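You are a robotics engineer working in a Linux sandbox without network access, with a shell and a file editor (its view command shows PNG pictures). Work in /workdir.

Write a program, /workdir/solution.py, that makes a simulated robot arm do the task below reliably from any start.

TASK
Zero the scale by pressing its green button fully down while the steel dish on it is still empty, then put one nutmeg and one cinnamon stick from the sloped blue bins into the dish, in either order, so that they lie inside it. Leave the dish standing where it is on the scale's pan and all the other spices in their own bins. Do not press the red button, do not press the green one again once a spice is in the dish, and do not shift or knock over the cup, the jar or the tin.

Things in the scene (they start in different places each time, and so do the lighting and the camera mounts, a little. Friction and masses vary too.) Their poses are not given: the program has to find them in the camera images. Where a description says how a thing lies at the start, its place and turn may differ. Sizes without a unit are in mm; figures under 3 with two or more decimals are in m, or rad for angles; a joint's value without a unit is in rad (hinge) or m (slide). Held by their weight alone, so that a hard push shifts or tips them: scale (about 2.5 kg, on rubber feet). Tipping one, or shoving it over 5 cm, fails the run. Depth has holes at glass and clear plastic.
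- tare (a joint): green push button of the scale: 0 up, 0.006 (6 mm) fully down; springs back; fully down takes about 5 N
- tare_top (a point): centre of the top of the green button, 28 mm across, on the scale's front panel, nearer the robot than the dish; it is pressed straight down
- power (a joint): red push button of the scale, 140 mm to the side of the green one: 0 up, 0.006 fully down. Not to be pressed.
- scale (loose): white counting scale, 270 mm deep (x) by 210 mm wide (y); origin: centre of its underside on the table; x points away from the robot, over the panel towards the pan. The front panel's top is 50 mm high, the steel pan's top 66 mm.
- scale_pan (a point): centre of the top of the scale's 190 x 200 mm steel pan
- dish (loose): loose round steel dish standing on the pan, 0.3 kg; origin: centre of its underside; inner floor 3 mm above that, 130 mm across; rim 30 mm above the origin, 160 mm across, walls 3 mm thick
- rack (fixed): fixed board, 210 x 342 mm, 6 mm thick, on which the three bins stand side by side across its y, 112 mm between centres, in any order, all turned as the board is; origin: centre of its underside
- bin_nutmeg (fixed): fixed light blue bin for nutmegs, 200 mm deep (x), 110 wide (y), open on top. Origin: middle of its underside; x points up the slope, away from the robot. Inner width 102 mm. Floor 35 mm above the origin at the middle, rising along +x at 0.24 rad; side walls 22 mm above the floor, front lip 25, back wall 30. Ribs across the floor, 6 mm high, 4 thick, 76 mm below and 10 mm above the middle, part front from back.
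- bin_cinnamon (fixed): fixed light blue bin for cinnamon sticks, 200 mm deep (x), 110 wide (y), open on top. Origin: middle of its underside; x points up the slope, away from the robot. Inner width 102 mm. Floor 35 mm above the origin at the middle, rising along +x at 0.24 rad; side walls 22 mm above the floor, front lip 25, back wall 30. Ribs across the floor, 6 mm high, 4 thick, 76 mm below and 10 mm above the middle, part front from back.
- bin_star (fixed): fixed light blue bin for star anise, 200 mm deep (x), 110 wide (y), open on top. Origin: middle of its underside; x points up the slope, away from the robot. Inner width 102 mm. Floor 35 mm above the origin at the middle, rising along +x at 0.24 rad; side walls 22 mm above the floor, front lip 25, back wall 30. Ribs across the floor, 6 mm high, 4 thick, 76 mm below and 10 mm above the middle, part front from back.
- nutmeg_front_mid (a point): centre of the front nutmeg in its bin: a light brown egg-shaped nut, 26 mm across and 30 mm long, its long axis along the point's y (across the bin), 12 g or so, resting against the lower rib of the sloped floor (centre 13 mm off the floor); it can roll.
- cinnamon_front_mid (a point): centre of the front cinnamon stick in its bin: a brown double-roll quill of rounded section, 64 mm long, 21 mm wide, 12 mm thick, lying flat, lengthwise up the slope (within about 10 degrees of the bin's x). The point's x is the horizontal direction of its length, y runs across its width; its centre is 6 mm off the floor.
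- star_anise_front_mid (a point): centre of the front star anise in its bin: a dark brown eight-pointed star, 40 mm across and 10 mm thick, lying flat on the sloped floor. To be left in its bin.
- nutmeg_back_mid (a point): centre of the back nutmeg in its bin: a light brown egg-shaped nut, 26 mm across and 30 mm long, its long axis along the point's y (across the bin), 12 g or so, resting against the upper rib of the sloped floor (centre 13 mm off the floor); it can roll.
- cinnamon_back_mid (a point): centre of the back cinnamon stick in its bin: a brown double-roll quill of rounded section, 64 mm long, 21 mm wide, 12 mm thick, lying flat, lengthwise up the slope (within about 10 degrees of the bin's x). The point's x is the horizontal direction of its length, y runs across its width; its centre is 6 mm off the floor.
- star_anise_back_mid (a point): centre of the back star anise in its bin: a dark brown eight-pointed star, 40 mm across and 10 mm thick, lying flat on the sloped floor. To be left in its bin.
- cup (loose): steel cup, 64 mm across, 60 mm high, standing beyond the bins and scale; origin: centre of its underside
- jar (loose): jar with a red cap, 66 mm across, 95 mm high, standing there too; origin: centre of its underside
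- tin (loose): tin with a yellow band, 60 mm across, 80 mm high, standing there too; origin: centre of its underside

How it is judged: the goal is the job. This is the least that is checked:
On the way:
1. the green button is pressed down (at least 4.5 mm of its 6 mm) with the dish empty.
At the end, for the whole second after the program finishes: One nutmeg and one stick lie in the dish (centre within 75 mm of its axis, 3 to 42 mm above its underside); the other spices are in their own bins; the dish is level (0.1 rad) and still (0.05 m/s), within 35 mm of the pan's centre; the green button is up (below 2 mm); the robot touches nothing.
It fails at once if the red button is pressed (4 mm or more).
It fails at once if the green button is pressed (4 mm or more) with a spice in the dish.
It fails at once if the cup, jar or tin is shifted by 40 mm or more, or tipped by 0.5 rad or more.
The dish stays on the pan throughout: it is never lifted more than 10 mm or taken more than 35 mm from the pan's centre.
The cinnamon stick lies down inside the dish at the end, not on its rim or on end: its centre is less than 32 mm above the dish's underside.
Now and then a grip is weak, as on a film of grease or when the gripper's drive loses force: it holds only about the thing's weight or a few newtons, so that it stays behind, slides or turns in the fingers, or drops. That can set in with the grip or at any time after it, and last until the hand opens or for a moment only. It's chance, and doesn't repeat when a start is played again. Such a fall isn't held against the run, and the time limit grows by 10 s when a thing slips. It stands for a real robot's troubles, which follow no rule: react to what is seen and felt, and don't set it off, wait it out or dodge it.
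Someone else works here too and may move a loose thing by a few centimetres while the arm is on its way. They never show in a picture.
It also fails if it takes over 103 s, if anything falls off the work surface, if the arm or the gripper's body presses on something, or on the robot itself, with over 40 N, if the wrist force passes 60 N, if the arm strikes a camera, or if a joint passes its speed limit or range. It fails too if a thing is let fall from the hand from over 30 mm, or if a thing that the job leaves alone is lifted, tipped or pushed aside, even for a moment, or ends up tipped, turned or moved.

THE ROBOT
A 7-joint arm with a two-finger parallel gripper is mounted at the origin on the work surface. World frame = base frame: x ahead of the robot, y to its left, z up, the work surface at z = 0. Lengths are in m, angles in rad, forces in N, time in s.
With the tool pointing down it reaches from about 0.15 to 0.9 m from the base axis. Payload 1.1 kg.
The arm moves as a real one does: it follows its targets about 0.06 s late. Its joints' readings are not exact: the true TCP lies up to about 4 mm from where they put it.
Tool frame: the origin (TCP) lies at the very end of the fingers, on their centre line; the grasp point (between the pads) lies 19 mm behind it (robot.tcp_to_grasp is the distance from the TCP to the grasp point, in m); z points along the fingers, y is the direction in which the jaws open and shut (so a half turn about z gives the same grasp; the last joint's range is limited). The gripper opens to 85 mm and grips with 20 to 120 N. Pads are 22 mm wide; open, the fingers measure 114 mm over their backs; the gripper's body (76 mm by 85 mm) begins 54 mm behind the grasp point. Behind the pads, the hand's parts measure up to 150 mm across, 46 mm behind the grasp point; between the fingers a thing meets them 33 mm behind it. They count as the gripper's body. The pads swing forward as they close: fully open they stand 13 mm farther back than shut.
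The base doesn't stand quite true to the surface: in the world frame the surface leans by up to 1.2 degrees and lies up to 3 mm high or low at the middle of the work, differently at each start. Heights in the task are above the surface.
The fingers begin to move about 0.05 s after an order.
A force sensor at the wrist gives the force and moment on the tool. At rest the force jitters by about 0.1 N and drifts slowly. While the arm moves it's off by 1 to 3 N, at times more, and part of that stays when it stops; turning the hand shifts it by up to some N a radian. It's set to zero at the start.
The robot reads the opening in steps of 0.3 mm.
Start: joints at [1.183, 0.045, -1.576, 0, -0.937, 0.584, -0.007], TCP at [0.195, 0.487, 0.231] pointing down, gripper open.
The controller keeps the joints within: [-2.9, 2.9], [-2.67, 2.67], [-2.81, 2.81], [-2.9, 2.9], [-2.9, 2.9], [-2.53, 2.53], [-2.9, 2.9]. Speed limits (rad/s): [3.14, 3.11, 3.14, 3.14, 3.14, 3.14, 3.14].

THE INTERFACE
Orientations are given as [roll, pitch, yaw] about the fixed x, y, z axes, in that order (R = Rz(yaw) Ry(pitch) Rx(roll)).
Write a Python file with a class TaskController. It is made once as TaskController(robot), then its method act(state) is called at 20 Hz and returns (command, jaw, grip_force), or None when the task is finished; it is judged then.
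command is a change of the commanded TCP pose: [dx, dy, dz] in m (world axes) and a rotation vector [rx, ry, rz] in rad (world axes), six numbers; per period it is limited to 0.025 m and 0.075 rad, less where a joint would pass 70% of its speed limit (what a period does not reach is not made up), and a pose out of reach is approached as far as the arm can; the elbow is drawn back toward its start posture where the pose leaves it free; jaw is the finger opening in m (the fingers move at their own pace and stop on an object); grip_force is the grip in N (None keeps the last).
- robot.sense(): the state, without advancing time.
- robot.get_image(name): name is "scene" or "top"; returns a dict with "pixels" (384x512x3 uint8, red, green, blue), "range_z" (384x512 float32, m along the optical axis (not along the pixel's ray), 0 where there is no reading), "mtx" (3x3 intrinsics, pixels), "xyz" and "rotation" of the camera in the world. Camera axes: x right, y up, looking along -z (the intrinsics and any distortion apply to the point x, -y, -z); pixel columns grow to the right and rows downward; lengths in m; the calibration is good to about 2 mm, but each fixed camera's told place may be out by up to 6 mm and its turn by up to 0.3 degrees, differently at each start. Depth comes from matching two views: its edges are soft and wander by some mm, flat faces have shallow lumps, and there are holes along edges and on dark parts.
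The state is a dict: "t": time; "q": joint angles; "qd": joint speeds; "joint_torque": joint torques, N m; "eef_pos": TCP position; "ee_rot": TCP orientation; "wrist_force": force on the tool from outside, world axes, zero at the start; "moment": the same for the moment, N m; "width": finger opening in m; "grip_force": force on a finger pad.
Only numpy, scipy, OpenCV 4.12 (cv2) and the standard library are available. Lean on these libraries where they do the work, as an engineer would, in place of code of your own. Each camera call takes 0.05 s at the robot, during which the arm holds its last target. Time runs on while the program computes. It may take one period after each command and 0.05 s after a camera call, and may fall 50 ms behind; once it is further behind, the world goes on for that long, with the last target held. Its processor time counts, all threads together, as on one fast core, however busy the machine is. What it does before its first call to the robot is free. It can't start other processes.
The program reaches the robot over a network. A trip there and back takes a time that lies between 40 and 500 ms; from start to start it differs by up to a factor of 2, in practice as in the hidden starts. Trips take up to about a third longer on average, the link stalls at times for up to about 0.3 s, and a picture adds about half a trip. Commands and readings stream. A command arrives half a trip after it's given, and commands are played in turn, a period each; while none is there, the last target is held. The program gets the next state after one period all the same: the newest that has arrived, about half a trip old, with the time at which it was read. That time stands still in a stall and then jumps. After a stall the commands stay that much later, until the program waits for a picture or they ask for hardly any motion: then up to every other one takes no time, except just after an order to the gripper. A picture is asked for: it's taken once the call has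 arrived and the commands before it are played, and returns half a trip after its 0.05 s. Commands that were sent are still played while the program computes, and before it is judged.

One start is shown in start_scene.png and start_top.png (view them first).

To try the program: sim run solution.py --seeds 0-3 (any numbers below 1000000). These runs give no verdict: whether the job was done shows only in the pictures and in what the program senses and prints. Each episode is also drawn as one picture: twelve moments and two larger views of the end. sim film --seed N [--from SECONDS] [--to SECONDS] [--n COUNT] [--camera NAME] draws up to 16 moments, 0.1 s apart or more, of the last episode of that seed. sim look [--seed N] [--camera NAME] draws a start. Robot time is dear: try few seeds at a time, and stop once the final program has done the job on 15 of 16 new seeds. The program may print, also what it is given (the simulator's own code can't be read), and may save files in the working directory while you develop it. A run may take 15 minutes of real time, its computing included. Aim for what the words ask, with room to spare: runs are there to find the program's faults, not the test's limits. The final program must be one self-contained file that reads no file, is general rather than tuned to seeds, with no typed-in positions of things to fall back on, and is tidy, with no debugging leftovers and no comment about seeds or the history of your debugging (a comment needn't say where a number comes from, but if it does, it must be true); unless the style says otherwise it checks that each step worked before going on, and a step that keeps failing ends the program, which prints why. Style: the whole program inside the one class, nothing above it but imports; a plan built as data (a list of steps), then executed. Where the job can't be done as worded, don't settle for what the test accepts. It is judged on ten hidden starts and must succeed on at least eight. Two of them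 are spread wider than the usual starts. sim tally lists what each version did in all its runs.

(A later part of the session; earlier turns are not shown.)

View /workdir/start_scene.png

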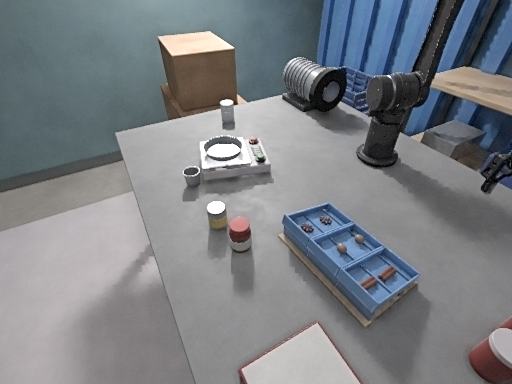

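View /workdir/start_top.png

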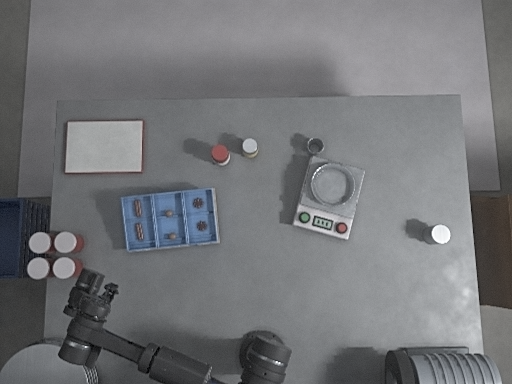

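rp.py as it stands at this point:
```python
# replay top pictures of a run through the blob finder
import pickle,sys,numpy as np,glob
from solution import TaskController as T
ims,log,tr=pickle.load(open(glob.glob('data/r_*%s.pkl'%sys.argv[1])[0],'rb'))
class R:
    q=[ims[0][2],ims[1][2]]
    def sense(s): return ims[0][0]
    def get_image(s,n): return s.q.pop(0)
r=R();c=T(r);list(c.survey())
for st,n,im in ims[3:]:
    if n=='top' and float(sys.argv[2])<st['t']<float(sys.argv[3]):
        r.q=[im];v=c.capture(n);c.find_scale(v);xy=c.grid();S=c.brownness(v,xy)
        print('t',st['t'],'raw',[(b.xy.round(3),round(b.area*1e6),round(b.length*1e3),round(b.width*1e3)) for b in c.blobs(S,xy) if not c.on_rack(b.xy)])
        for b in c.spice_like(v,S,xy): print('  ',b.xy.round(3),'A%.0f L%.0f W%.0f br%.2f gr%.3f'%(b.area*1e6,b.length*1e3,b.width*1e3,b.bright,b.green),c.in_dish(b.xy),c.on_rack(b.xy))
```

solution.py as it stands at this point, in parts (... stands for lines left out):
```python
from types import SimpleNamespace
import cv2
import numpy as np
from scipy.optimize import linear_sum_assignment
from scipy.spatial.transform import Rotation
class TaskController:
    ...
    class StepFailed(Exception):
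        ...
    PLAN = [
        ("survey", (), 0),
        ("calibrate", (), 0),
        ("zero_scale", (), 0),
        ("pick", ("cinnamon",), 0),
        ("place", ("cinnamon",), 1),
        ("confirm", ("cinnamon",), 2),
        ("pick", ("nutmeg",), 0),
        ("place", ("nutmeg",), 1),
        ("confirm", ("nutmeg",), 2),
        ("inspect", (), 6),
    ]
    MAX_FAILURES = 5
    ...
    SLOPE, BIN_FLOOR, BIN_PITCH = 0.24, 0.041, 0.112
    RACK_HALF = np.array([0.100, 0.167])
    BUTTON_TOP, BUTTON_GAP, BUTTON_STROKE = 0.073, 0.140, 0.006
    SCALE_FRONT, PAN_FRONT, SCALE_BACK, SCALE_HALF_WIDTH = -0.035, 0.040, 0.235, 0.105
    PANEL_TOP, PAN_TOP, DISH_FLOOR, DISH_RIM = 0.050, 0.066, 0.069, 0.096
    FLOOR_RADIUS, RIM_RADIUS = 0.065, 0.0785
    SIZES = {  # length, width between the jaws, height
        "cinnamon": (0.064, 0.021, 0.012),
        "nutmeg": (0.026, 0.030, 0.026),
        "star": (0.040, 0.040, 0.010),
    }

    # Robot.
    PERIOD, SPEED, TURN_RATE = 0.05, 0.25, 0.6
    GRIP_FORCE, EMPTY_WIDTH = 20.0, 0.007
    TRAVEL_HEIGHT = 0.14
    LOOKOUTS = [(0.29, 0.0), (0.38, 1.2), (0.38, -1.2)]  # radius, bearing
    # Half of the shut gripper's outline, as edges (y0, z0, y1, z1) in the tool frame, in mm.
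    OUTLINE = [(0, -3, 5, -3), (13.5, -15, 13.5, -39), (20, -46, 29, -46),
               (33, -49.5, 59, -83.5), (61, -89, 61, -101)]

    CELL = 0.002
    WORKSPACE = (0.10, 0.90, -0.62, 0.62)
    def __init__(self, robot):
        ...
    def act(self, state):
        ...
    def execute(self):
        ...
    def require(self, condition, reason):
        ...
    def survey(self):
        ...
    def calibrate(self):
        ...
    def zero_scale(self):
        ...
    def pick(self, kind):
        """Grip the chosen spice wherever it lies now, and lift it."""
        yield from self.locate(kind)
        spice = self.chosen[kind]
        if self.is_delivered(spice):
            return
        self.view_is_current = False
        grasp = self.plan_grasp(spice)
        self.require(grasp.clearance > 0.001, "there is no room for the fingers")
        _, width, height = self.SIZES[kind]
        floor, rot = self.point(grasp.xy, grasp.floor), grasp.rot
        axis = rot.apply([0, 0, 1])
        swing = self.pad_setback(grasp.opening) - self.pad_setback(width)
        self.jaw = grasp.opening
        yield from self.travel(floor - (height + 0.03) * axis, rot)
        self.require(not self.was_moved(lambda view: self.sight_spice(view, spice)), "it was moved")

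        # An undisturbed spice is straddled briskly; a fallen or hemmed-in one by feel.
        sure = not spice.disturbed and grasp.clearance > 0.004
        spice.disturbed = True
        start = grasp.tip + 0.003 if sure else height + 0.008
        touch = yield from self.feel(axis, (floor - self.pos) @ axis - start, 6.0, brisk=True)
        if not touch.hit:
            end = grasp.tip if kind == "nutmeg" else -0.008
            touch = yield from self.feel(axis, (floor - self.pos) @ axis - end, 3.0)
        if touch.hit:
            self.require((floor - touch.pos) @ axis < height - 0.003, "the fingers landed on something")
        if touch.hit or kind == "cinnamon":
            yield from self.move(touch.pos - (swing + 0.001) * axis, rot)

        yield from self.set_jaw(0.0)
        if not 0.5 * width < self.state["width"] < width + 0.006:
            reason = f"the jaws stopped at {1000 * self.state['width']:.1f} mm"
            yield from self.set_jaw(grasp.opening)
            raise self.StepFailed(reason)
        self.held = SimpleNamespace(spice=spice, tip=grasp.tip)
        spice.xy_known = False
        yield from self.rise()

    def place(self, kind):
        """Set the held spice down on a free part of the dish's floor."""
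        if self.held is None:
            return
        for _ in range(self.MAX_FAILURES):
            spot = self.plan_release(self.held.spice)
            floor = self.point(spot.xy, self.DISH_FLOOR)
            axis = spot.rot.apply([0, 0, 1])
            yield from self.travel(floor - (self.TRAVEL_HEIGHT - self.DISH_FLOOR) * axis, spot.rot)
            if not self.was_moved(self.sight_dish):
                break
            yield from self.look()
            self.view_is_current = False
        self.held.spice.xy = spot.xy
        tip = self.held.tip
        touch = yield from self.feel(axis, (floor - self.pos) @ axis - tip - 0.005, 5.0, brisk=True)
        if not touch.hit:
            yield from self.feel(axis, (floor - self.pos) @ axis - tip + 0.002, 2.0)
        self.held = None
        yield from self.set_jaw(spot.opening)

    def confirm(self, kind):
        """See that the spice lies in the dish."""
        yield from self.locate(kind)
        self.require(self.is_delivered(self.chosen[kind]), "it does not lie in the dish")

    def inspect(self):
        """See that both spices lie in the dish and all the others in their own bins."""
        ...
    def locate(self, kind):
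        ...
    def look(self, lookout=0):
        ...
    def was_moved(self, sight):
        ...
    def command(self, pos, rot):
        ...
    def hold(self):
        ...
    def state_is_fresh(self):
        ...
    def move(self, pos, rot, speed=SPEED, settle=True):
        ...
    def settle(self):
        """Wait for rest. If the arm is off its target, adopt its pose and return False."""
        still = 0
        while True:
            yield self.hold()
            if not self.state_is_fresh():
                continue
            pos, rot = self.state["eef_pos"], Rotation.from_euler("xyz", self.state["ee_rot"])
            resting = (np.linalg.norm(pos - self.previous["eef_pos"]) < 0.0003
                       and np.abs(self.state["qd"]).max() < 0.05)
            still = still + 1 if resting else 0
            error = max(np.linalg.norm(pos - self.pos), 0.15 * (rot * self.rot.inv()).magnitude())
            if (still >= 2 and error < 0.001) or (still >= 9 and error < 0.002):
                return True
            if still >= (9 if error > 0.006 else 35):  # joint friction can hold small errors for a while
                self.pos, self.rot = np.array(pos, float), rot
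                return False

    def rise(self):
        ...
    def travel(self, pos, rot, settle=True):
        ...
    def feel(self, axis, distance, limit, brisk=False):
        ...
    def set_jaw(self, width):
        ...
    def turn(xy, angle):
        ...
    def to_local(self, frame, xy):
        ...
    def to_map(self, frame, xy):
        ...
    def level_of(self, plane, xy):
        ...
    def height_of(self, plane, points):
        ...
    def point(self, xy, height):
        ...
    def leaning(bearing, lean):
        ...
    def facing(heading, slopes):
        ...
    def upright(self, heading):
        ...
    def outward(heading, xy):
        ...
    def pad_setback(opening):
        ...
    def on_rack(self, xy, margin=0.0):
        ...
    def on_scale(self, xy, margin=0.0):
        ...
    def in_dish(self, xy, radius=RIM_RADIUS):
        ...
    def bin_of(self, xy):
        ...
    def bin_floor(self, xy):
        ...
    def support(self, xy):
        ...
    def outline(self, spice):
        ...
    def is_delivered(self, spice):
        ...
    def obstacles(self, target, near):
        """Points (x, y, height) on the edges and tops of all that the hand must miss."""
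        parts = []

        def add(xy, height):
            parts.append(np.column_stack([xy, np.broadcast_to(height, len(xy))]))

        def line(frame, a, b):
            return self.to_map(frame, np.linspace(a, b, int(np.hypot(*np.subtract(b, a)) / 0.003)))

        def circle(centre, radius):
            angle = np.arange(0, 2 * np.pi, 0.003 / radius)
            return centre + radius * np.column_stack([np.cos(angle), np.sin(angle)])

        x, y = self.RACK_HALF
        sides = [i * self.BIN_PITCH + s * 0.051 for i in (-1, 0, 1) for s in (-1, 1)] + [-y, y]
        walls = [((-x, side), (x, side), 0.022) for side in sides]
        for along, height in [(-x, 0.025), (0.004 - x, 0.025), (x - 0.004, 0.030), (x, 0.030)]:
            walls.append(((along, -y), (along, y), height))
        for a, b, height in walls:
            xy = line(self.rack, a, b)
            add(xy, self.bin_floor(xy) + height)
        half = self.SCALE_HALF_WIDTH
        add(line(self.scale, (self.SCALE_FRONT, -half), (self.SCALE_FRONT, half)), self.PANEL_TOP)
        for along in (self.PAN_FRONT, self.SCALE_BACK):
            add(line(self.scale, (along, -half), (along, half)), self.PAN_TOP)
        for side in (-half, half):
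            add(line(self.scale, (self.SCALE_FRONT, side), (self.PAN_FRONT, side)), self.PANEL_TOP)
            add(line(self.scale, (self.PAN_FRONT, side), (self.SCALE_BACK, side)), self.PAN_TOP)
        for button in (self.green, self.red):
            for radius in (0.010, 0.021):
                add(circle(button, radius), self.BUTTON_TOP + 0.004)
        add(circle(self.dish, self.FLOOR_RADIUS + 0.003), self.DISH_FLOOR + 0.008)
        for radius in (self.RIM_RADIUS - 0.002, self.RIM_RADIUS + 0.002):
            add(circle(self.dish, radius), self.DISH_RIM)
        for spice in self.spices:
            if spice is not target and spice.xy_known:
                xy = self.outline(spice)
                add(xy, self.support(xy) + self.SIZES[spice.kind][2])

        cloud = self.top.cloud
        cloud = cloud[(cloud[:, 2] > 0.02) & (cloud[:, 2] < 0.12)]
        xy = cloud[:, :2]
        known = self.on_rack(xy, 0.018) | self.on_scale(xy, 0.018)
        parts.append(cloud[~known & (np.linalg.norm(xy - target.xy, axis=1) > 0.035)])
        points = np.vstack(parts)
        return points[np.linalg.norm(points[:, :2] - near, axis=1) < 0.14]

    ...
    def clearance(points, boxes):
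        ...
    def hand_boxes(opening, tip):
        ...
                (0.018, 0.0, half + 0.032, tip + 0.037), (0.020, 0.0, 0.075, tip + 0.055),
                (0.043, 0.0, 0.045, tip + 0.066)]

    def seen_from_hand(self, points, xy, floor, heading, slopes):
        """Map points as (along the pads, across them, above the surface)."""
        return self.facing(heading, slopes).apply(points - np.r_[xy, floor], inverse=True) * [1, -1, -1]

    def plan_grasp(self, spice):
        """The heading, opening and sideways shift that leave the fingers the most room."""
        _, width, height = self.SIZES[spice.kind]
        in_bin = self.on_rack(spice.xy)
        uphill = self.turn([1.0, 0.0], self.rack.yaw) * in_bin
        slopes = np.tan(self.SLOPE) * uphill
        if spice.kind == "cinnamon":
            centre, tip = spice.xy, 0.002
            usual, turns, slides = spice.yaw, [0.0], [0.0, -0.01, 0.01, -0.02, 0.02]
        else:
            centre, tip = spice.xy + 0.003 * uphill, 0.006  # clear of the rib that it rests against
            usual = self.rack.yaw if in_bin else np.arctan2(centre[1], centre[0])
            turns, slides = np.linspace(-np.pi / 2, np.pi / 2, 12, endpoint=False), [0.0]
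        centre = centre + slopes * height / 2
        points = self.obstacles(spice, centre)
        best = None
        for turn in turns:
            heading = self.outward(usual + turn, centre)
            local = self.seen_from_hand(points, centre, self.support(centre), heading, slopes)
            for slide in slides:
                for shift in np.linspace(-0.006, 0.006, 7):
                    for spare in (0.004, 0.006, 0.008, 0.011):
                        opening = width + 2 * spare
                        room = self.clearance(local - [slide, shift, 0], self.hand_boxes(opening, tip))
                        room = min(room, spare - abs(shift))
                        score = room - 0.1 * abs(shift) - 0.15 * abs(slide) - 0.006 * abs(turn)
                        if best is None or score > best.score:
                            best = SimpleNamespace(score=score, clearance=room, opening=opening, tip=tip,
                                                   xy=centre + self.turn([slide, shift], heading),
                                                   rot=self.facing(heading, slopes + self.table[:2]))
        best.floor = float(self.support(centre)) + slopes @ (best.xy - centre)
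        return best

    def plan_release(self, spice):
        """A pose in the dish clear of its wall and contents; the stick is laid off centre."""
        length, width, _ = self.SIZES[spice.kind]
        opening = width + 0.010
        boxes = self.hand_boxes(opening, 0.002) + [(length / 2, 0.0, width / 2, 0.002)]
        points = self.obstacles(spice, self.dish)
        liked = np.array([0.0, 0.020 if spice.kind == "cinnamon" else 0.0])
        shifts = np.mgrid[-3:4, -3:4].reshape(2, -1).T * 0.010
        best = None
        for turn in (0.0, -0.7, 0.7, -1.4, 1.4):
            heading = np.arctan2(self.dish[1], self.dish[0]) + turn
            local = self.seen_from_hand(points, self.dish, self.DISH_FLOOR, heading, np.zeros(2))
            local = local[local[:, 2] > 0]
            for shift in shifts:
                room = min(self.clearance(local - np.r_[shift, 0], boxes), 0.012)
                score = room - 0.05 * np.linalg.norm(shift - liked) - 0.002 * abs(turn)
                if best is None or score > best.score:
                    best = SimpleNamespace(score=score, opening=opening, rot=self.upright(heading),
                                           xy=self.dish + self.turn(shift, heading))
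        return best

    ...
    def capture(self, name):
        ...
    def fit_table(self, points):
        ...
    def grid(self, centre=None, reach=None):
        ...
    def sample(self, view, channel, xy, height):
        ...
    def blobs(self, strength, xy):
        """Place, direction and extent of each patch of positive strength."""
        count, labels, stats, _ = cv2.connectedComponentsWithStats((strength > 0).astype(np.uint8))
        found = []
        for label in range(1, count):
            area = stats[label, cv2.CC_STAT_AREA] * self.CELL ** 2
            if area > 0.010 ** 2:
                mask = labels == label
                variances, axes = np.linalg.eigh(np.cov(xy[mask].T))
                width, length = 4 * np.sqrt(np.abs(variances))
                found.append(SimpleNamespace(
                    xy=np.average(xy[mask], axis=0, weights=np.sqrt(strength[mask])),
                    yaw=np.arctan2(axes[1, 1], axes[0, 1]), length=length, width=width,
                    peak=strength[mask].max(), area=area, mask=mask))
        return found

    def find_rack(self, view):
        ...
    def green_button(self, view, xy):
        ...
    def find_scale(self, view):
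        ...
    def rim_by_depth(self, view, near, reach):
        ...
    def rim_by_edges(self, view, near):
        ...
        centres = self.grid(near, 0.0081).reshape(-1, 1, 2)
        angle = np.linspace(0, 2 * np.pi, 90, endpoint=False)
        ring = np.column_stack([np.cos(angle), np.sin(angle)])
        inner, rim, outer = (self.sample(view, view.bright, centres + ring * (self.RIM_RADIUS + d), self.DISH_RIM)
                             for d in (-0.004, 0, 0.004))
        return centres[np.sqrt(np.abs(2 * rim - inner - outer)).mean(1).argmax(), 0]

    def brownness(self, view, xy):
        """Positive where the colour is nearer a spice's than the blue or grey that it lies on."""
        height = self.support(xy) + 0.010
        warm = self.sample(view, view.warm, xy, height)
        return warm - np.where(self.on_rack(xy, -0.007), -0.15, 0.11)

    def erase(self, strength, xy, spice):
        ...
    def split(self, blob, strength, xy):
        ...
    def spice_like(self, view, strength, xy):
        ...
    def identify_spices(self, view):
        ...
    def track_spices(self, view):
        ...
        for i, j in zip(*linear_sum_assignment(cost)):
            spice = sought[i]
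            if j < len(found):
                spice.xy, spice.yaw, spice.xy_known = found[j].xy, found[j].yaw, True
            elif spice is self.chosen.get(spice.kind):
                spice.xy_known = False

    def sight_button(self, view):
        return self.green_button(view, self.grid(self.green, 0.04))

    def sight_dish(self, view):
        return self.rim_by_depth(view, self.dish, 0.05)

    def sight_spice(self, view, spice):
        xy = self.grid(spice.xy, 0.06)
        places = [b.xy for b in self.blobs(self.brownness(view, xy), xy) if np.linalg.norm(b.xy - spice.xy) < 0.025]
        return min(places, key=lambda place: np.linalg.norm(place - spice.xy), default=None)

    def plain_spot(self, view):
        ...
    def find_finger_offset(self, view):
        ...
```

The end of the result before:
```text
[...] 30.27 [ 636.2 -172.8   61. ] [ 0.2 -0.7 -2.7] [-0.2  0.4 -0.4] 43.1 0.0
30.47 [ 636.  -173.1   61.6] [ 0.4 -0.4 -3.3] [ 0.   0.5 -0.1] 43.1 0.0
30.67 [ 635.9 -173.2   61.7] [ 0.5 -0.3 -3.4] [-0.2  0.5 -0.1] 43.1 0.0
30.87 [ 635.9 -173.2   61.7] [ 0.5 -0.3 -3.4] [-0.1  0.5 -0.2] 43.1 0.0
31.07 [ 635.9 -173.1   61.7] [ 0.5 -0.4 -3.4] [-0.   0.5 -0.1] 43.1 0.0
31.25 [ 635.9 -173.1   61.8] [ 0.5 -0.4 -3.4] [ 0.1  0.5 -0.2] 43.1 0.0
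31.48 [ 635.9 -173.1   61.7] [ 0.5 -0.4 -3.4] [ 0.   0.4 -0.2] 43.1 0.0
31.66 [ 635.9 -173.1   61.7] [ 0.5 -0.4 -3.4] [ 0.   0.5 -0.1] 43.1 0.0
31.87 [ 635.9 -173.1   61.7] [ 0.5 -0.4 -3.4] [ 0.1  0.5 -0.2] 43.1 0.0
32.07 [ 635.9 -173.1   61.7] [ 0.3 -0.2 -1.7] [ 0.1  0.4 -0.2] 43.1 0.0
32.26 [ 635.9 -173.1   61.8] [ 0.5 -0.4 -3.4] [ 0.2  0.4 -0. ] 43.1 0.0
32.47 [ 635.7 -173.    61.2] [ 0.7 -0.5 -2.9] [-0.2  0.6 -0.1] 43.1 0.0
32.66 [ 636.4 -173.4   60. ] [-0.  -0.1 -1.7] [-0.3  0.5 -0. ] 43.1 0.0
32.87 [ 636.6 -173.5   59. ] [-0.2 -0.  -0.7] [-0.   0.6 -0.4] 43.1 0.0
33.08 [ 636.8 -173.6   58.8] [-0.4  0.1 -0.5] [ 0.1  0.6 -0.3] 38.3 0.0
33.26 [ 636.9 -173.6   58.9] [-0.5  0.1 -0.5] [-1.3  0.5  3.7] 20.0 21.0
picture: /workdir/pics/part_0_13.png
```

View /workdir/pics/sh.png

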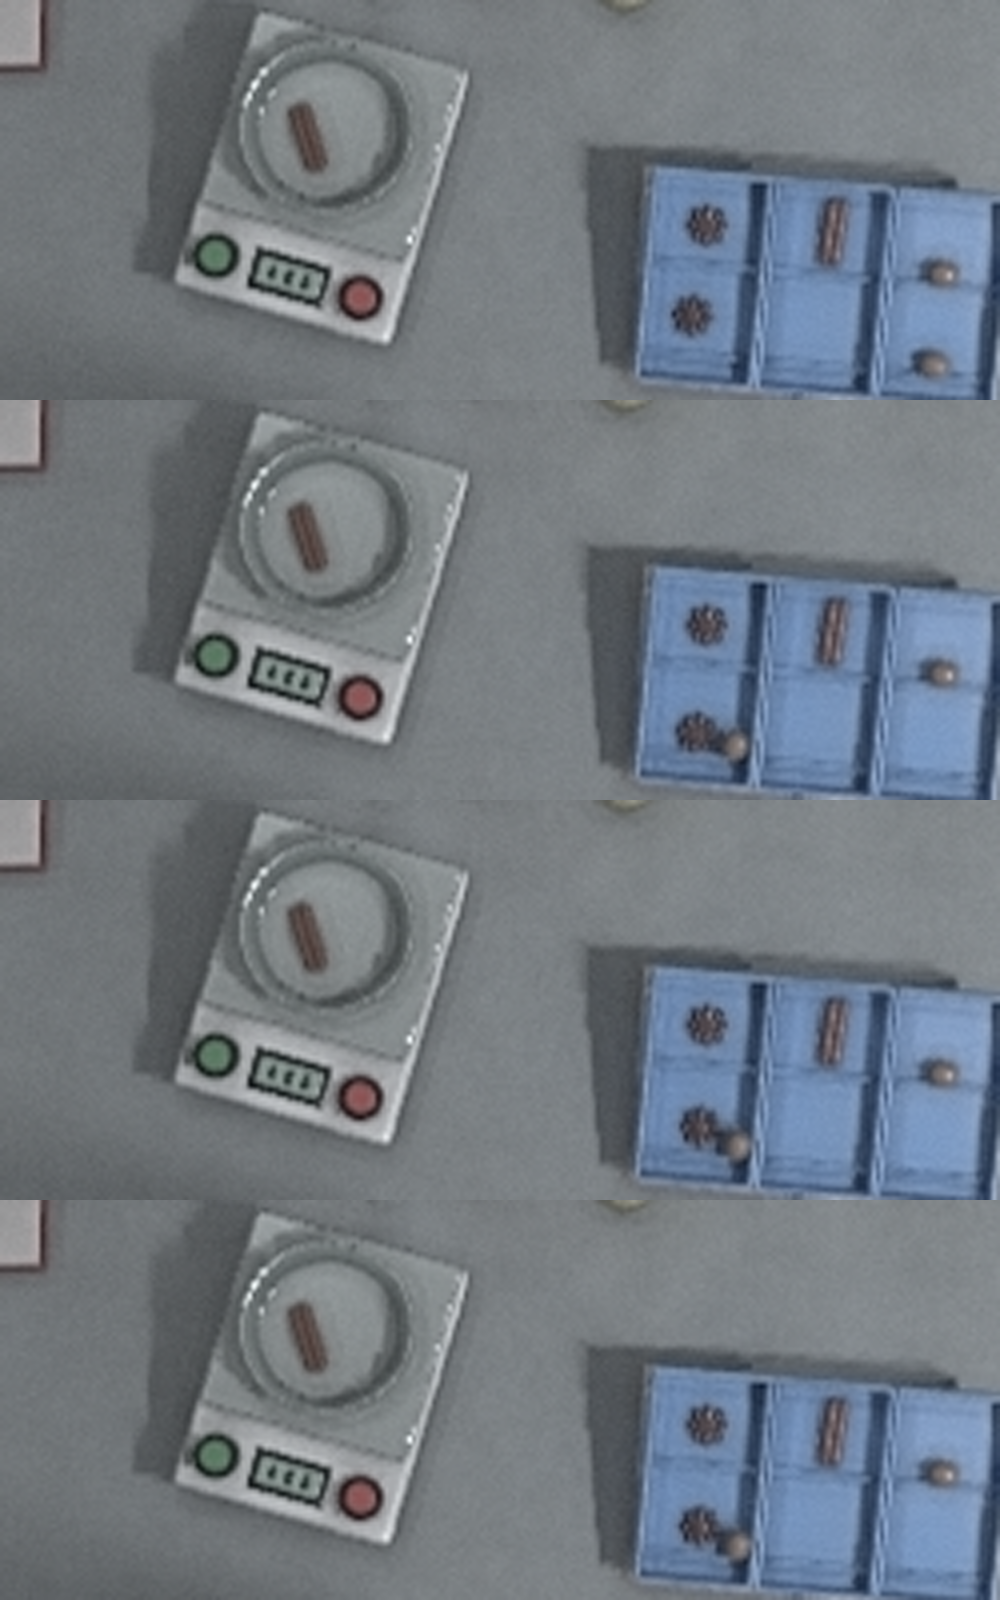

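```bash
cd /workdir; cat > um.py <<'E'
import pickle,sys,numpy as np,glob,cv2
from solution import TaskController as T
rows=[]
for f,t0 in (('1589',45),('9363',60),('1074',55),('9104',49),('1384',57),('9205',47)):
    ims,log,tr=pickle.load(open(glob.glob('data/r_*%s.pkl'%f)[0],'rb'))
    class R:
        q=[ims[0][2],ims[1][2]]
        def sense(s): return ims[0][0]
        def get_image(s,n): return s.q.pop(0)
    r=R();c=T(r);list(c.survey())
    r.q=[[im for st,n,im in ims if n=='top' and st['t']>t0][0]];v=c.capture('top')
    o=[]
    for cen in (c.rack.xy,c.dish):
        xy=c.grid(cen,.18 if cen is c.rack.xy else .18)[30:150,:180];S=c.brownness(v,xy);g=c.sample(v,v.green,xy,c.support(xy)+.01)
        if cen is c.dish: S=S[:,30:150];g=g[:,30:150]
        g=g-cv2.medianBlur(np.clip(g*500+128,0,255).astype(np.uint8),41)/500+128/500
        cm=lambda a:cv2.applyColorMap(np.clip(a/.4*127+128,0,255).astype(np.uint8),cv2.COLORMAP_TURBO)*(.6+.4*(a>0))[...,None]
        o+=[cm(S),cm(S+5*np.minimum(g,0))]
    rows.append(np.hstack(o))
cv2.imwrite('pics/sh.png',cv2.resize(np.vstack(rows),None,fx=2.2,fy=2.2,interpolation=cv2.INTER_NEAREST))
E
python3 um.py
```

View /workdir/pics/sh.png

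```text
[ WARN:0@3.708] global loadsave.cpp:1063 imwrite_ Unsupported depth image for selected encoder is fallbacked to CV_8U.
```

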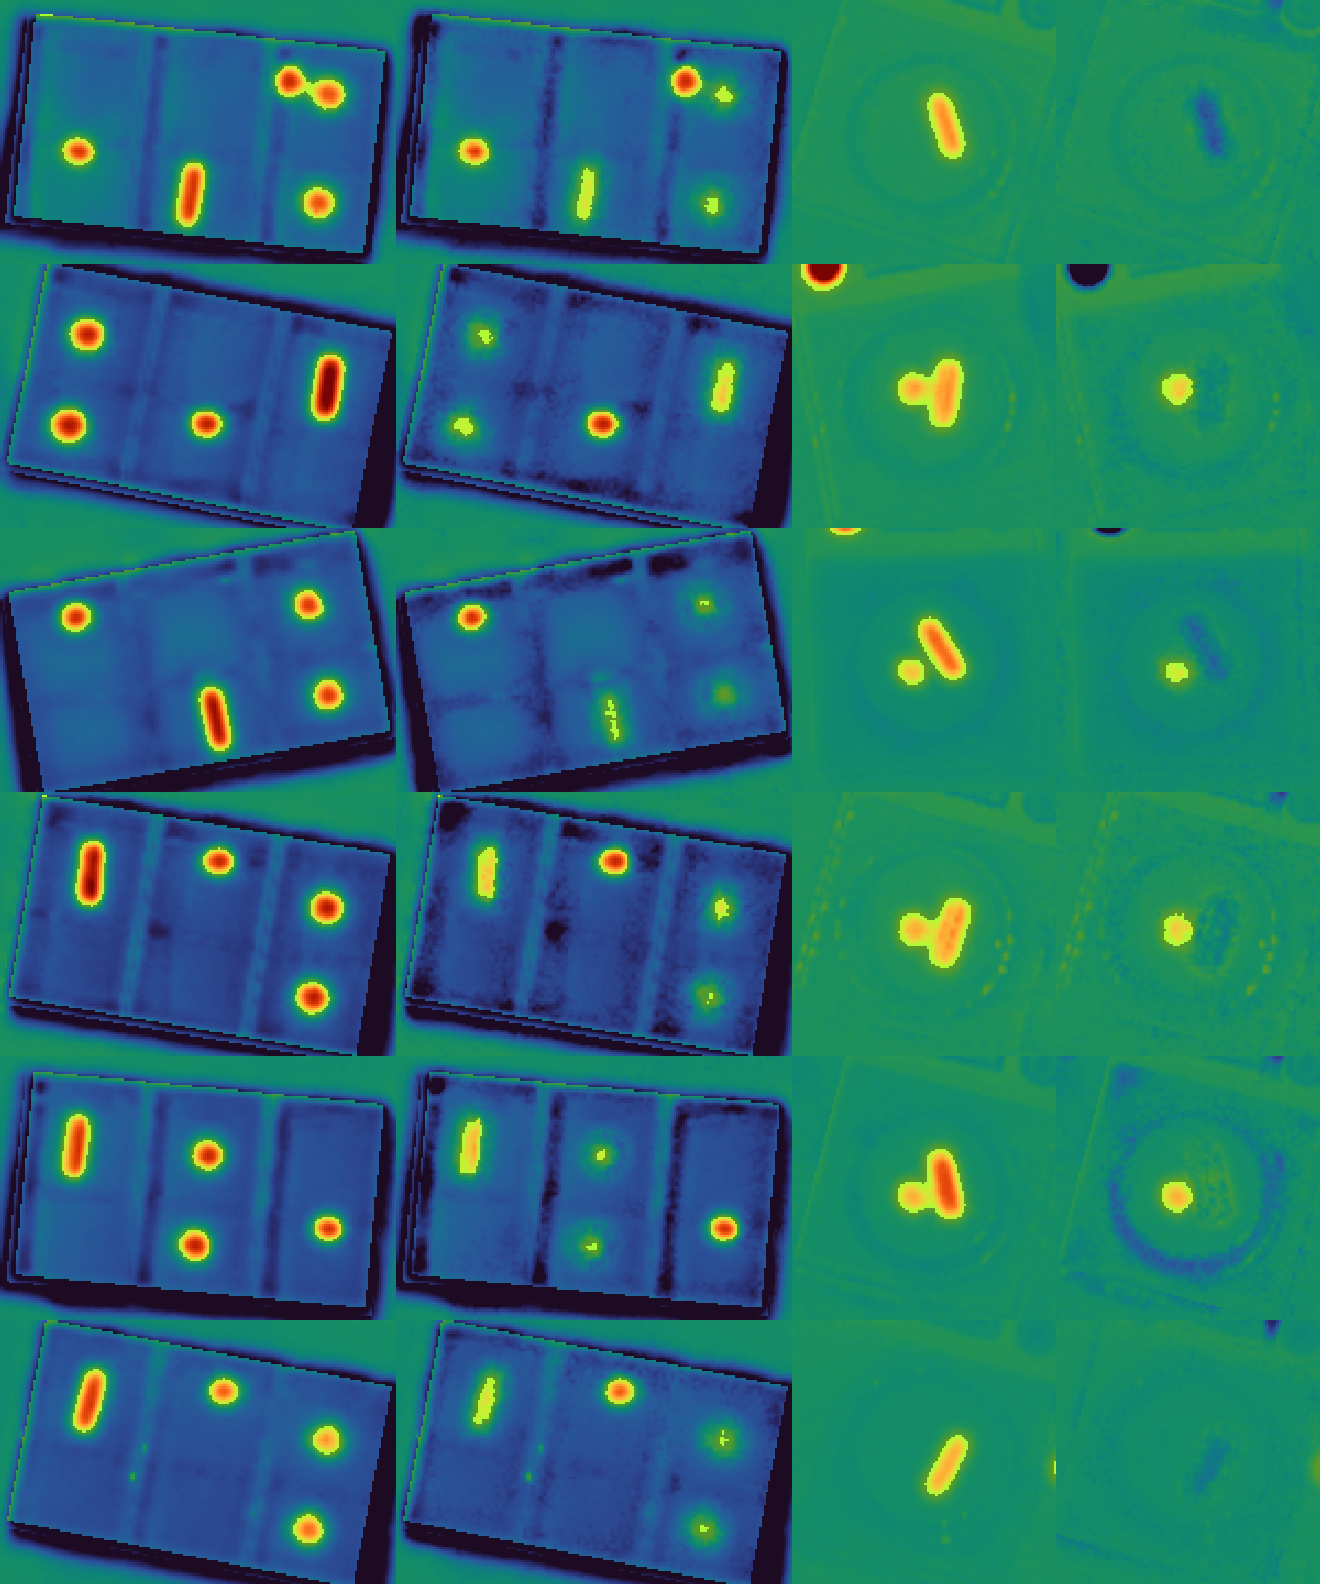

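```bash
cd /workdir; python3 - <<'E'
s=open('solution.py').read()
def rep(a,b):
    global s
    assert a in s,a
    s=s.replace(a,b)
def between(a,b,new):
    global s
    i=s.index(a);j=s.index(b,i);s=s[:i]+new+s[j:]
between("    def brownness(","    def sight_button(",'''    def against_ground(self, values, ground):
        """Values less their local median over the given ground."""
        filled = np.where(ground, values, np.median(values[ground]) if ground.any() else 0.0)
        median = cv2.medianBlur(np.clip(filled * 500 + 128, 0, 255).astype(np.uint8), 41)
        return values - (median - 127.5) / 500

    def spice_colours(self, view, xy):
        """Two maps: positive on any spice, and positive on nutmeg alone, which is the least red."""
        height = self.support(xy) + 0.010
        warm, green = (self.sample(view, channel, xy, height) for channel in (view.warm, view.green))
        on_blue, on_grey = self.on_rack(xy, -0.007), ~self.on_rack(xy, 0.007)
        brown = np.where(on_blue, warm + 0.15, self.against_ground(warm, on_grey) - 0.09)
        redness = -np.where(on_blue, self.against_ground(green, on_blue), self.against_ground(green, on_grey))
        return brown, brown - 6 * np.maximum(redness, 0) - 0.06 * on_blue

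    def erase(self, strength, xy, spice):
        corners = np.round((spice.xy + 1.15 * (self.outline(spice) - spice.xy) - xy[0, 0]) / self.CELL)
        cv2.fillPoly(strength, [corners[:, ::-1].astype(np.int32)], -1.0)

    def split_nutmegs(self, blob):
        """A blob as one nutmeg or, if it is too long for that, as two that touch."""
        reach = 0.014 if blob.length > 0.045 else 0.0
        return [SimpleNamespace(kind="nutmeg", xy=self.to_map(blob, [along, 0.0]), yaw=blob.yaw)
                for along in sorted({-reach, reach})]

    def split_sticks(self, blob, strength, xy):
        """A blob as a stick or a star or, if it is too large, as the best-fitting stick and the rest."""
        parts = [blob]
        if blob.width > 0.037 or blob.length > 0.080:
            length, width, _ = self.SIZES["cinnamon"]
            rest = np.where(blob.mask, strength, -0.1).astype(np.float32)
            centres = xy[blob.mask]
            box = np.mgrid[-7:8, -2:3].reshape(2, -1).T * [length / 15, width / 6]
            fits = []
            for yaw in np.linspace(0, np.pi, 36, endpoint=False):
                cells = ((centres[:, None] + self.turn(box, yaw) - xy[0, 0]) / self.CELL).astype(np.float32)
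                score = cv2.remap(rest, cells[..., 1], cells[..., 0], cv2.INTER_LINEAR).mean(1)
                fits.append((score.max(), yaw, centres[score.argmax()]))
            _, yaw, centre = max(fits, key=lambda fit: fit[0])
            stick = SimpleNamespace(kind="cinnamon", xy=centre, yaw=yaw, length=length)
            self.erase(rest, xy, stick)
            parts = [stick] + self.blobs(cv2.morphologyEx(rest, cv2.MORPH_OPEN, np.ones((5, 5))), xy)
        return [SimpleNamespace(kind="cinnamon" if part.length > 0.046 else "star", xy=part.xy, yaw=part.yaw)
                for part in parts]

    def find_spices(self, view):
        """Kind, place and direction of every spice in sight."""
        xy = self.grid()
        brown, nutty = self.spice_colours(view, xy)
        if self.clutter is None:
            elsewhere = (brown > -0.02) & ~self.on_rack(xy, -0.007) & ~self.on_scale(xy)
            self.clutter = cv2.dilate(elsewhere.astype(np.uint8), np.ones((5, 5))) > 0
        ignored = self.clutter | (np.linalg.norm(xy - self.red, axis=-1) < 0.024)
        brown[ignored] = nutty[ignored] = -1.0

        def plausible(blob, least_width):
            under = view.cloud[np.linalg.norm(view.cloud[:, :2] - blob.xy, axis=1) < 0.010, 2]
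            return (least_width < blob.width < 0.075 and blob.length < 0.15 and len(under)
                    and -0.015 < np.median(under) - self.support(blob.xy) < 0.045)

        found = [nutmeg for blob in self.blobs(nutty, xy) if plausible(blob, 0.012)
                 for nutmeg in self.split_nutmegs(blob)]
        for nutmeg in found:
            self.erase(brown, xy, nutmeg)
        brown = cv2.morphologyEx(brown.astype(np.float32), cv2.MORPH_OPEN, np.ones((3, 3)))
        return found + [part for blob in self.blobs(brown, xy) if plausible(blob, 0.014)
                        for part in self.split_sticks(blob, brown, xy)]

    def identify_spices(self, view):
        """List the two spices in each bin, and choose those that leave the fingers the most room."""
        self.clutter = None
        self.spices = [spice for spice in self.find_spices(view) if self.on_rack(spice.xy)]
        for spice in self.spices:
            spice.bin, spice.xy_known, spice.disturbed = self.bin_of(spice.xy), True, False
        for kind in ("cinnamon", "nutmeg"):
            alike = [spice for spice in self.spices if spice.kind == kind]
            self.require(alike and len({spice.bin for spice in alike}) == 1, f"no single {kind} bin is seen")
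            self.chosen[kind] = max(alike, key=lambda spice: self.plan_grasp(spice).score)

    def track_spices(self, view):
        """Match the spices to what is seen: untouched ones stay near, a handled one may be anywhere."""
        found = self.find_spices(view)
        sought = [spice for spice in self.spices if not (self.held and spice is self.held.spice)]
        cost = np.full((len(sought), len(found) + len(sought)), 0.2)  # the last columns: not seen
        for i, spice in enumerate(sought):
            for j, seen in enumerate(found):
                distance = np.linalg.norm(seen.xy - spice.xy)
                cost[i, j] = (0.05 + 0.1 * distance if spice.disturbed else 2.5 * distance) + (seen.kind != spice.kind)
        for i, j in zip(*linear_sum_assignment(cost)):
            spice = sought[i]
            if j < len(found):
                spice.xy, spice.yaw, spice.xy_known = found[j].xy, found[j].yaw, True
            elif spice is self.chosen.get(spice.kind):
                spice.xy_known = False

''')
rep('''        places = [b.xy for b in self.blobs(self.brownness(view, xy), xy) if np.linalg.norm(b.xy - spice.xy) < 0.025]
''','''        brown, _ = self.spice_colours(view, xy)
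        places = [b.xy for b in self.blobs(brown, xy) if np.linalg.norm(b.xy - spice.xy) < 0.025]
''')
rep("peak=strength[mask].max(), area=area, mask=mask))","peak=strength[mask].max(), mask=mask))")
rep('''            area = stats[label, cv2.CC_STAT_AREA] * self.CELL ** 2
            if area > 0.010 ** 2:''','''            if stats[label, cv2.CC_STAT_AREA] * self.CELL ** 2 > 0.010 ** 2:''')
between("            if (still >= 2 and error","    def rise(",'''            if still >= 2 and error < 0.001:
                return True
            if still >= 9:
                if error < 0.0045:  # no more than joint friction holds back for a while
                    return True
                self.pos, self.rot = np.array(pos, float), rot
                return False

''')
between("        grasp = self.plan_grasp(spice)\n","    def confirm(",'''        grasp = self.plan_grasp(spice)
        self.require(grasp.clearance > 0, "there is no room for the fingers")
        height = self.SIZES[kind][2]
        floor, rot = self.point(grasp.xy, grasp.floor), grasp.rot
        axis = rot.apply([0, 0, 1])
        self.jaw = grasp.opening
        yield from self.travel(floor - (height + 0.03) * axis, rot)
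        self.require(not self.was_moved(lambda view: self.sight_spice(view, spice)), "it was moved")

        # With room to spare the fingers straddle the spice briskly, otherwise by feel all the way.
        if grasp.clearance < (0.007 if spice.disturbed else 0.004):
            slow_from = height + 0.005
        else:
            slow_from = 0.011 if spice.disturbed else grasp.tip + 0.003
        spice.disturbed = True
        touch = yield from self.feel(axis, (floor - self.pos) @ axis - slow_from, 6.0, brisk=True)
        is_flat = kind == "cinnamon"  # so thin that the floor has to be felt
        if not touch.hit:
            touch = yield from self.feel(axis, (floor - self.pos) @ axis - (-0.008 if is_flat else grasp.tip), 3.0)
        level = (floor - touch.pos) @ axis
        self.require(level < height - 0.003, "the fingers landed on something")
        if touch.hit or is_flat:  # make room for the pads, which swing forward as they close
            swing = self.pad_setback(grasp.opening) - self.pad_setback(grasp.span)
            yield from self.move(touch.pos - (swing + 0.001) * axis, rot, settle=False)
            for _ in range(5):
                yield self.hold()

        yield from self.set_jaw(0.0)
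        if not 0.5 * grasp.span < self.state["width"] < grasp.span + 0.005:
            reason = f"the jaws stopped at {1000 * self.state['width']:.1f} mm"
            yield from self.set_jaw(grasp.opening)
            raise self.StepFailed(reason)
        self.held = SimpleNamespace(spice=spice, tip=max(level, grasp.tip), span=grasp.span, reach=grasp.reach)
        spice.xy_known = False
        yield from self.rise()

    def place(self, kind):
        """Set the held spice down on a free part of the dish's floor."""
        if self.held is None:  # it lies in the dish already
            return
        for _ in range(self.MAX_FAILURES):
            spot = self.plan_release(self.held)
            floor = self.point(spot.xy, self.DISH_FLOOR)
            axis = spot.rot.apply([0, 0, 1])
            yield from self.travel(floor - (self.TRAVEL_HEIGHT - self.DISH_FLOOR) * axis, spot.rot)
            if not self.was_moved(self.sight_dish):
                break
            yield from self.look()
            self.view_is_current = False
        else:
            raise self.StepFailed("the dish does not stay put")
        self.held.spice.xy = spot.xy
        tip = self.held.tip
        touch = yield from self.feel(axis, (floor - self.pos) @ axis - tip - 0.005, 5.0, brisk=True)
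        if not touch.hit:
            yield from self.feel(axis, (floor - self.pos) @ axis - tip + 0.002, 2.0)
        self.held = None
        yield from self.set_jaw(spot.opening)

''')
between("    def plan_grasp(","        shifts = np.mgrid[-3:4",'''    def plan_grasp(self, spice):
        """The heading, opening and shift that leave the fingers the most room."""
        length, width, height = self.SIZES[spice.kind]
        in_bin = self.on_rack(spice.xy)
        uphill = self.turn([1.0, 0.0], self.rack.yaw) * in_bin
        slopes = np.tan(self.SLOPE) * uphill
        centre = spice.xy + slopes * height / 2
        # A way to grip: heading, size between the jaws, size along the pads, slide along them,
        # height of the fingertips, and how much room it must gain over the plainest way.
        if spice.kind == "cinnamon":
            ways = [(spice.yaw, width, length, slide, 0.002, 0.15 * abs(slide))
                    for slide in (0.0, -0.01, 0.01, -0.02, 0.02)]
            ways += [(spice.yaw, width, length, 0.0, 0.006, 0.006),
                     (spice.yaw + np.pi / 2, length, width, 0.0, 0.002, 0.006)]
        else:
            centre = centre + 0.003 * uphill  # clear of the rib that it rests against
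            usual = self.rack.yaw if in_bin else np.arctan2(centre[1], centre[0])
            ways = [(usual + turn, width, length, slide, 0.006, 0.004 * abs(turn) + 0.5 * abs(slide))
                    for turn in np.linspace(-np.pi / 2, np.pi / 2, 12, endpoint=False)
                    for slide in ((0.0, -0.004, 0.004) if spice.disturbed else (0.0,))]
        points, floor = self.obstacles(spice, centre), float(self.support(centre))
        best = SimpleNamespace(score=-np.inf)
        for heading, span, along, slide, tip, penalty in ways:
            heading = self.outward(heading, centre)
            local = self.seen_from_hand(points, centre, floor, heading, slopes)
            for spare in (0.011, 0.008, 0.006, 0.004, 0.002):
                opening = min(span + 2 * spare, self.MAX_OPENING)
                for shift in np.linspace(-0.006, 0.006, 7):
                    room, loss = (opening - span) / 2 - abs(shift), penalty + 0.1 * abs(shift)
                    if room - loss > best.score:
                        room = min(room, self.clearance(local - [slide, shift, 0], self.hand_boxes(opening, tip)))
                    if room - loss > best.score:
                        xy = centre + self.turn([slide, shift], heading)
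                        best = SimpleNamespace(
                            score=room - loss, clearance=room, xy=xy, floor=floor + slopes @ (xy - centre),
                            rot=self.facing(heading, slopes + self.table[:2]), opening=opening, tip=tip,
                            span=span, reach=along / 2 + abs(slide))
        return best

    def plan_release(self, held):
        """A pose in the dish clear of its wall and contents; the stick is laid off centre."""
        opening = held.span + 0.010
        boxes = self.hand_boxes(opening, 0.002) + [(held.reach, 0.0, held.span / 2, 0.002)]
        points = self.obstacles(held.spice, self.dish)
        liked = np.array([0.0, 0.020 if held.spice.kind == "cinnamon" else 0.0])
''')
rep("GRIP_FORCE, EMPTY_WIDTH = 20.0, 0.007","GRIP_FORCE, EMPTY_WIDTH, MAX_OPENING = 20.0, 0.007, 0.085")
rep('''        for along, height in [(-x, 0.025), (0.004 - x, 0.025), (x - 0.004, 0.030), (x, 0.030)]:
''','''        ribs = [(-0.076, 0.006), (0.010, 0.006)]
        for along, height in [(-x, 0.025), (0.004 - x, 0.025), (x - 0.004, 0.030), (x, 0.030)] + ribs:
''')
rep('''        yield from self.locate(kind)
        spice = self.chosen[kind]
''','''        if self.held:
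            return
        yield from self.locate(kind)
        spice = self.chosen[kind]
''')
open('solution.py','w').write(s)
E
cat > rp.py <<'E'
import pickle,sys,numpy as np,glob,time
from solution import TaskController as T
for f in sorted(glob.glob('data/r_*')):
    ims,log,tr=pickle.load(open(f,'rb'))
    class R:
        q=[ims[0][2],ims[1][2]]
        def sense(s): return ims[0][0]
        def get_image(s,n): return s.q.pop(0)
    r=R();c=T(r);t=time.process_time();list(c.survey());t=time.process_time()-t
    print(f[-8:-4],'%.2f'%t,[(s.kind[0],s.bin) for s in c.spices],[(c.to_local(c.rack,s.xy)[0]*1e3).round() for s in c.spices if s.kind=='nutmeg'],[round(c.plan_grasp(s).clearance*1e3) for s in c.chosen.values()])
    for s in c.chosen.values(): s.disturbed=True
    N=[];O=[];W=[]
    for st,n,im in ims[3:]:
        if n=='top':
            r.q=[im];v=c.capture(n);c.find_scale(v);F=c.find_spices(v);c.track_spices(v)
            xy=c.grid();B,U=c.spice_colours(v,xy)
            pk=lambda p:U[np.linalg.norm(xy-p,axis=-1)<.008].max()
            N+=[pk(x.xy) for x in F if x.kind=='nutmeg'];O+=[pk(x.xy) for x in F if x.kind!='nutmeg']
            W+=[b.width for b in c.blobs(U,xy) if any(np.linalg.norm(b.xy-x.xy)<.005 for x in F if x.kind=='nutmeg')]
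            k=''.join(sorted(x.kind[0] for x in F))
            if k!='ccnnss' or not all(s.xy_known for s in c.spices): print('    !!',st['t'],[(x.kind,x.xy.round(3)) for x in F])
    print('      nutmeg peak min %.3f  width min %.0f other max %.3f'%(min(N),min(W)*1e3,max(O)),[bool(c.is_delivered(s)) for s in c.chosen.values()])
    if '1589' in f: g=c.plan_grasp(c.chosen['nutmeg']);print(c.to_local(c.rack,c.chosen['nutmeg'].xy),g)
E
python3 rp.py
```

```text
9363 0.47 [('n', 0), ('n', 0), ('s', -1), ('c', 1), ('s', -1), ('c', 1)] [np.float64(-61.0), np.float64(23.0)] [11, 7]
      nutmeg peak min 0.078  width min 21 other max 0.045 [False, True]
1074 0.44 [('n', -1), ('n', -1), ('s', 1), ('c', 0), ('s', 1), ('c', 0)] [np.float64(-60.0), np.float64(25.0)] [10, 10]
      nutmeg peak min 0.075  width min 18 other max -0.081 [True, True]
9104 0.45 [('n', 0), ('n', 0), ('c', -1), ('s', 1), ('c', -1), ('s', 1)] [np.float64(-60.0), np.float64(23.0)] [11, 7]
      nutmeg peak min 0.107  width min 20 other max 0.044 [True, True]
1384 0.42 [('n', 1), ('n', 1), ('c', -1), ('s', 0), ('c', -1), ('s', 0)] [np.float64(-59.0), np.float64(24.0)] [11, 9]
    !! 16.2083 [('nutmeg', array([ 0.427, -0.265])), ('nutmeg', array([ 0.418, -0.038])), ('nutmeg', array([ 0.502, -0.036])), ('star', array([ 0.435, -0.145])), ('cinnamon', array([ 0.51 , -0.269])), ('star', array([ 0.517, -0.157]))]
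    !! 41.4917 [('nutmeg', array([ 0.426, -0.265])), ('nutmeg', array([ 0.418, -0.038])), ('nutmeg', array([ 0.502, -0.036])), ('star', array([ 0.435, -0.145])), ('star', array([ 0.517, -0.157])), ('cinnamon', array([0.661, 0.19 ]))]
      nutmeg peak min 0.084  width min 12 other max 0.069 [True, True]
1250 0.42 [('n', 0), ('n', 0), ('s', -1), ('c', 1), ('s', -1), ('c', 1)] [np.float64(-62.0), np.float64(22.0)] [11, 9]
      nutmeg peak min 0.164  width min 21 other max 0.021 [True, True]
6458 0.45 [('n', -1), ('n', -1), ('c', 1), ('s', 0), ('c', 1), ('s', 0)] [np.float64(-62.0), np.float64(22.0)] [11, 9]
      nutmeg peak min 0.132  width min 19 other max 0.080 [True, True]
0055 0.36 [('n', 0), ('n', 0), ('c', -1), ('s', 1), ('c', -1), ('s', 1)] [np.float64(-61.0), np.float64(22.0)] [11, 9]
      nutmeg peak min 0.104  width min 20 other max 0.001 [False, True]
6866 0.37 [('n', -1), ('n', -1), ('s', 0), ('c', 1), ('s', 0), ('c', 1)] [np.float64(-61.0), np.float64(22.0)] [11, 9]
      nutmeg peak min 0.056  width min 15 other max -0.001 [False, True]
2239 0.42 [('n', 0), ('n', 0), ('s', -1), ('c', 1), ('s', -1), ('c', 1)] [np.float64(-61.0), np.float64(23.0)] [11, 8]
      nutmeg peak min 0.123  width min 20 other max 0.002 [False, True]
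2385 0.41 [('n', 1), ('n', 1), ('s', -1), ('c', 0), ('s', -1), ('c', 0)] [np.float64(-62.0), np.float64(22.0)] [11, 8]
      nutmeg peak min 0.098  width min 19 other max 0.064 [False, True]
4191 0.37 [('n', 0), ('n', 0), ('s', 1), ('c', -1), ('s', 1), ('c', -1)] [np.float64(-58.0), np.float64(26.0)] [11, 9]
      nutmeg peak min 0.078  width min 19 other max 0.027 [True, True]
4703 0.36 [('n', 0), ('n', 0), ('s', 1), ('c', -1), ('s', 1), ('c', -1)] [np.float64(-62.0), np.float64(23.0)] [11, 10]
      nutmeg peak min 0.124  width min 22 other max 0.100 [False, True]
4662 0.38 [('n', 1), ('n', 1), ('c', 0), ('s', -1), ('c', 0), ('s', -1)] [np.float64(-58.0), np.float64(25.0)] [11, 9]
      nutmeg peak min 0.188  width min 18 other max 0.049 [True, True]
9205 0.38 [('n', 0), ('n', 0), ('c', -1), ('s', 1), ('c', -1), ('s', 1)] [np.float64(-60.0), np.float64(25.0)] [11, 11]
    !! 47.4083 [('nutmeg', array([0.407, 0.213])), ('cinnamon', array([0.415, 0.091])), ('star', array([0.451, 0.307])), ('cinnamon', array([ 0.504, -0.256])), ('star', array([ 0.506, -0.146])), ('star', array([0.533, 0.29 ]))]
      nutmeg peak min 0.063  width min 18 other max 0.006 [True, True]
2867 0.42 [('n', 0), ('n', 0), ('c', -1), ('s', 1), ('c', -1), ('s', 1)] [np.float64(-59.0), np.float64(26.0)] [10, 11]
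    !! 72.25 [('nutmeg', array([ 0.466, -0.302])), ('star', array([ 0.424, -0.188])), ('cinnamon', array([ 0.48 , -0.419])), ('star', array([ 0.506, -0.196])), ('cinnamon', array([0.639, 0.284])), ('star', array([0.649, 0.25 ]))]
      nutmeg peak min 0.199  width min 17 other max 0.006 [True, False]
1589 0.39 [('n', -1), ('n', -1), ('c', 0), ('s', 1), ('c', 0), ('s', 1)] [np.float64(-56.0), np.float64(28.0)] [11, 9]
      nutmeg peak min 0.200  width min 18 other max 0.016 [True, False]
[-0.05529442  0.07441171] namespace(score=np.float64(9.605085079280847e-05), clearance=np.float64(0.0015432484019894067), xy=array([ 0.41372597, -0.21165723]), floor=np.float64(0.028727853642919167), rot=Rotation.from_matrix(array([[ 0.90907534, -0.34823976,  0.22871621],
                            [-0.3529942 , -0.93538614, -0.021163  ],
                            [ 0.22130777, -0.06149673, -0.97326308]])), opening=0.052, tip=0.006, span=0.03, reach=0.013)
```

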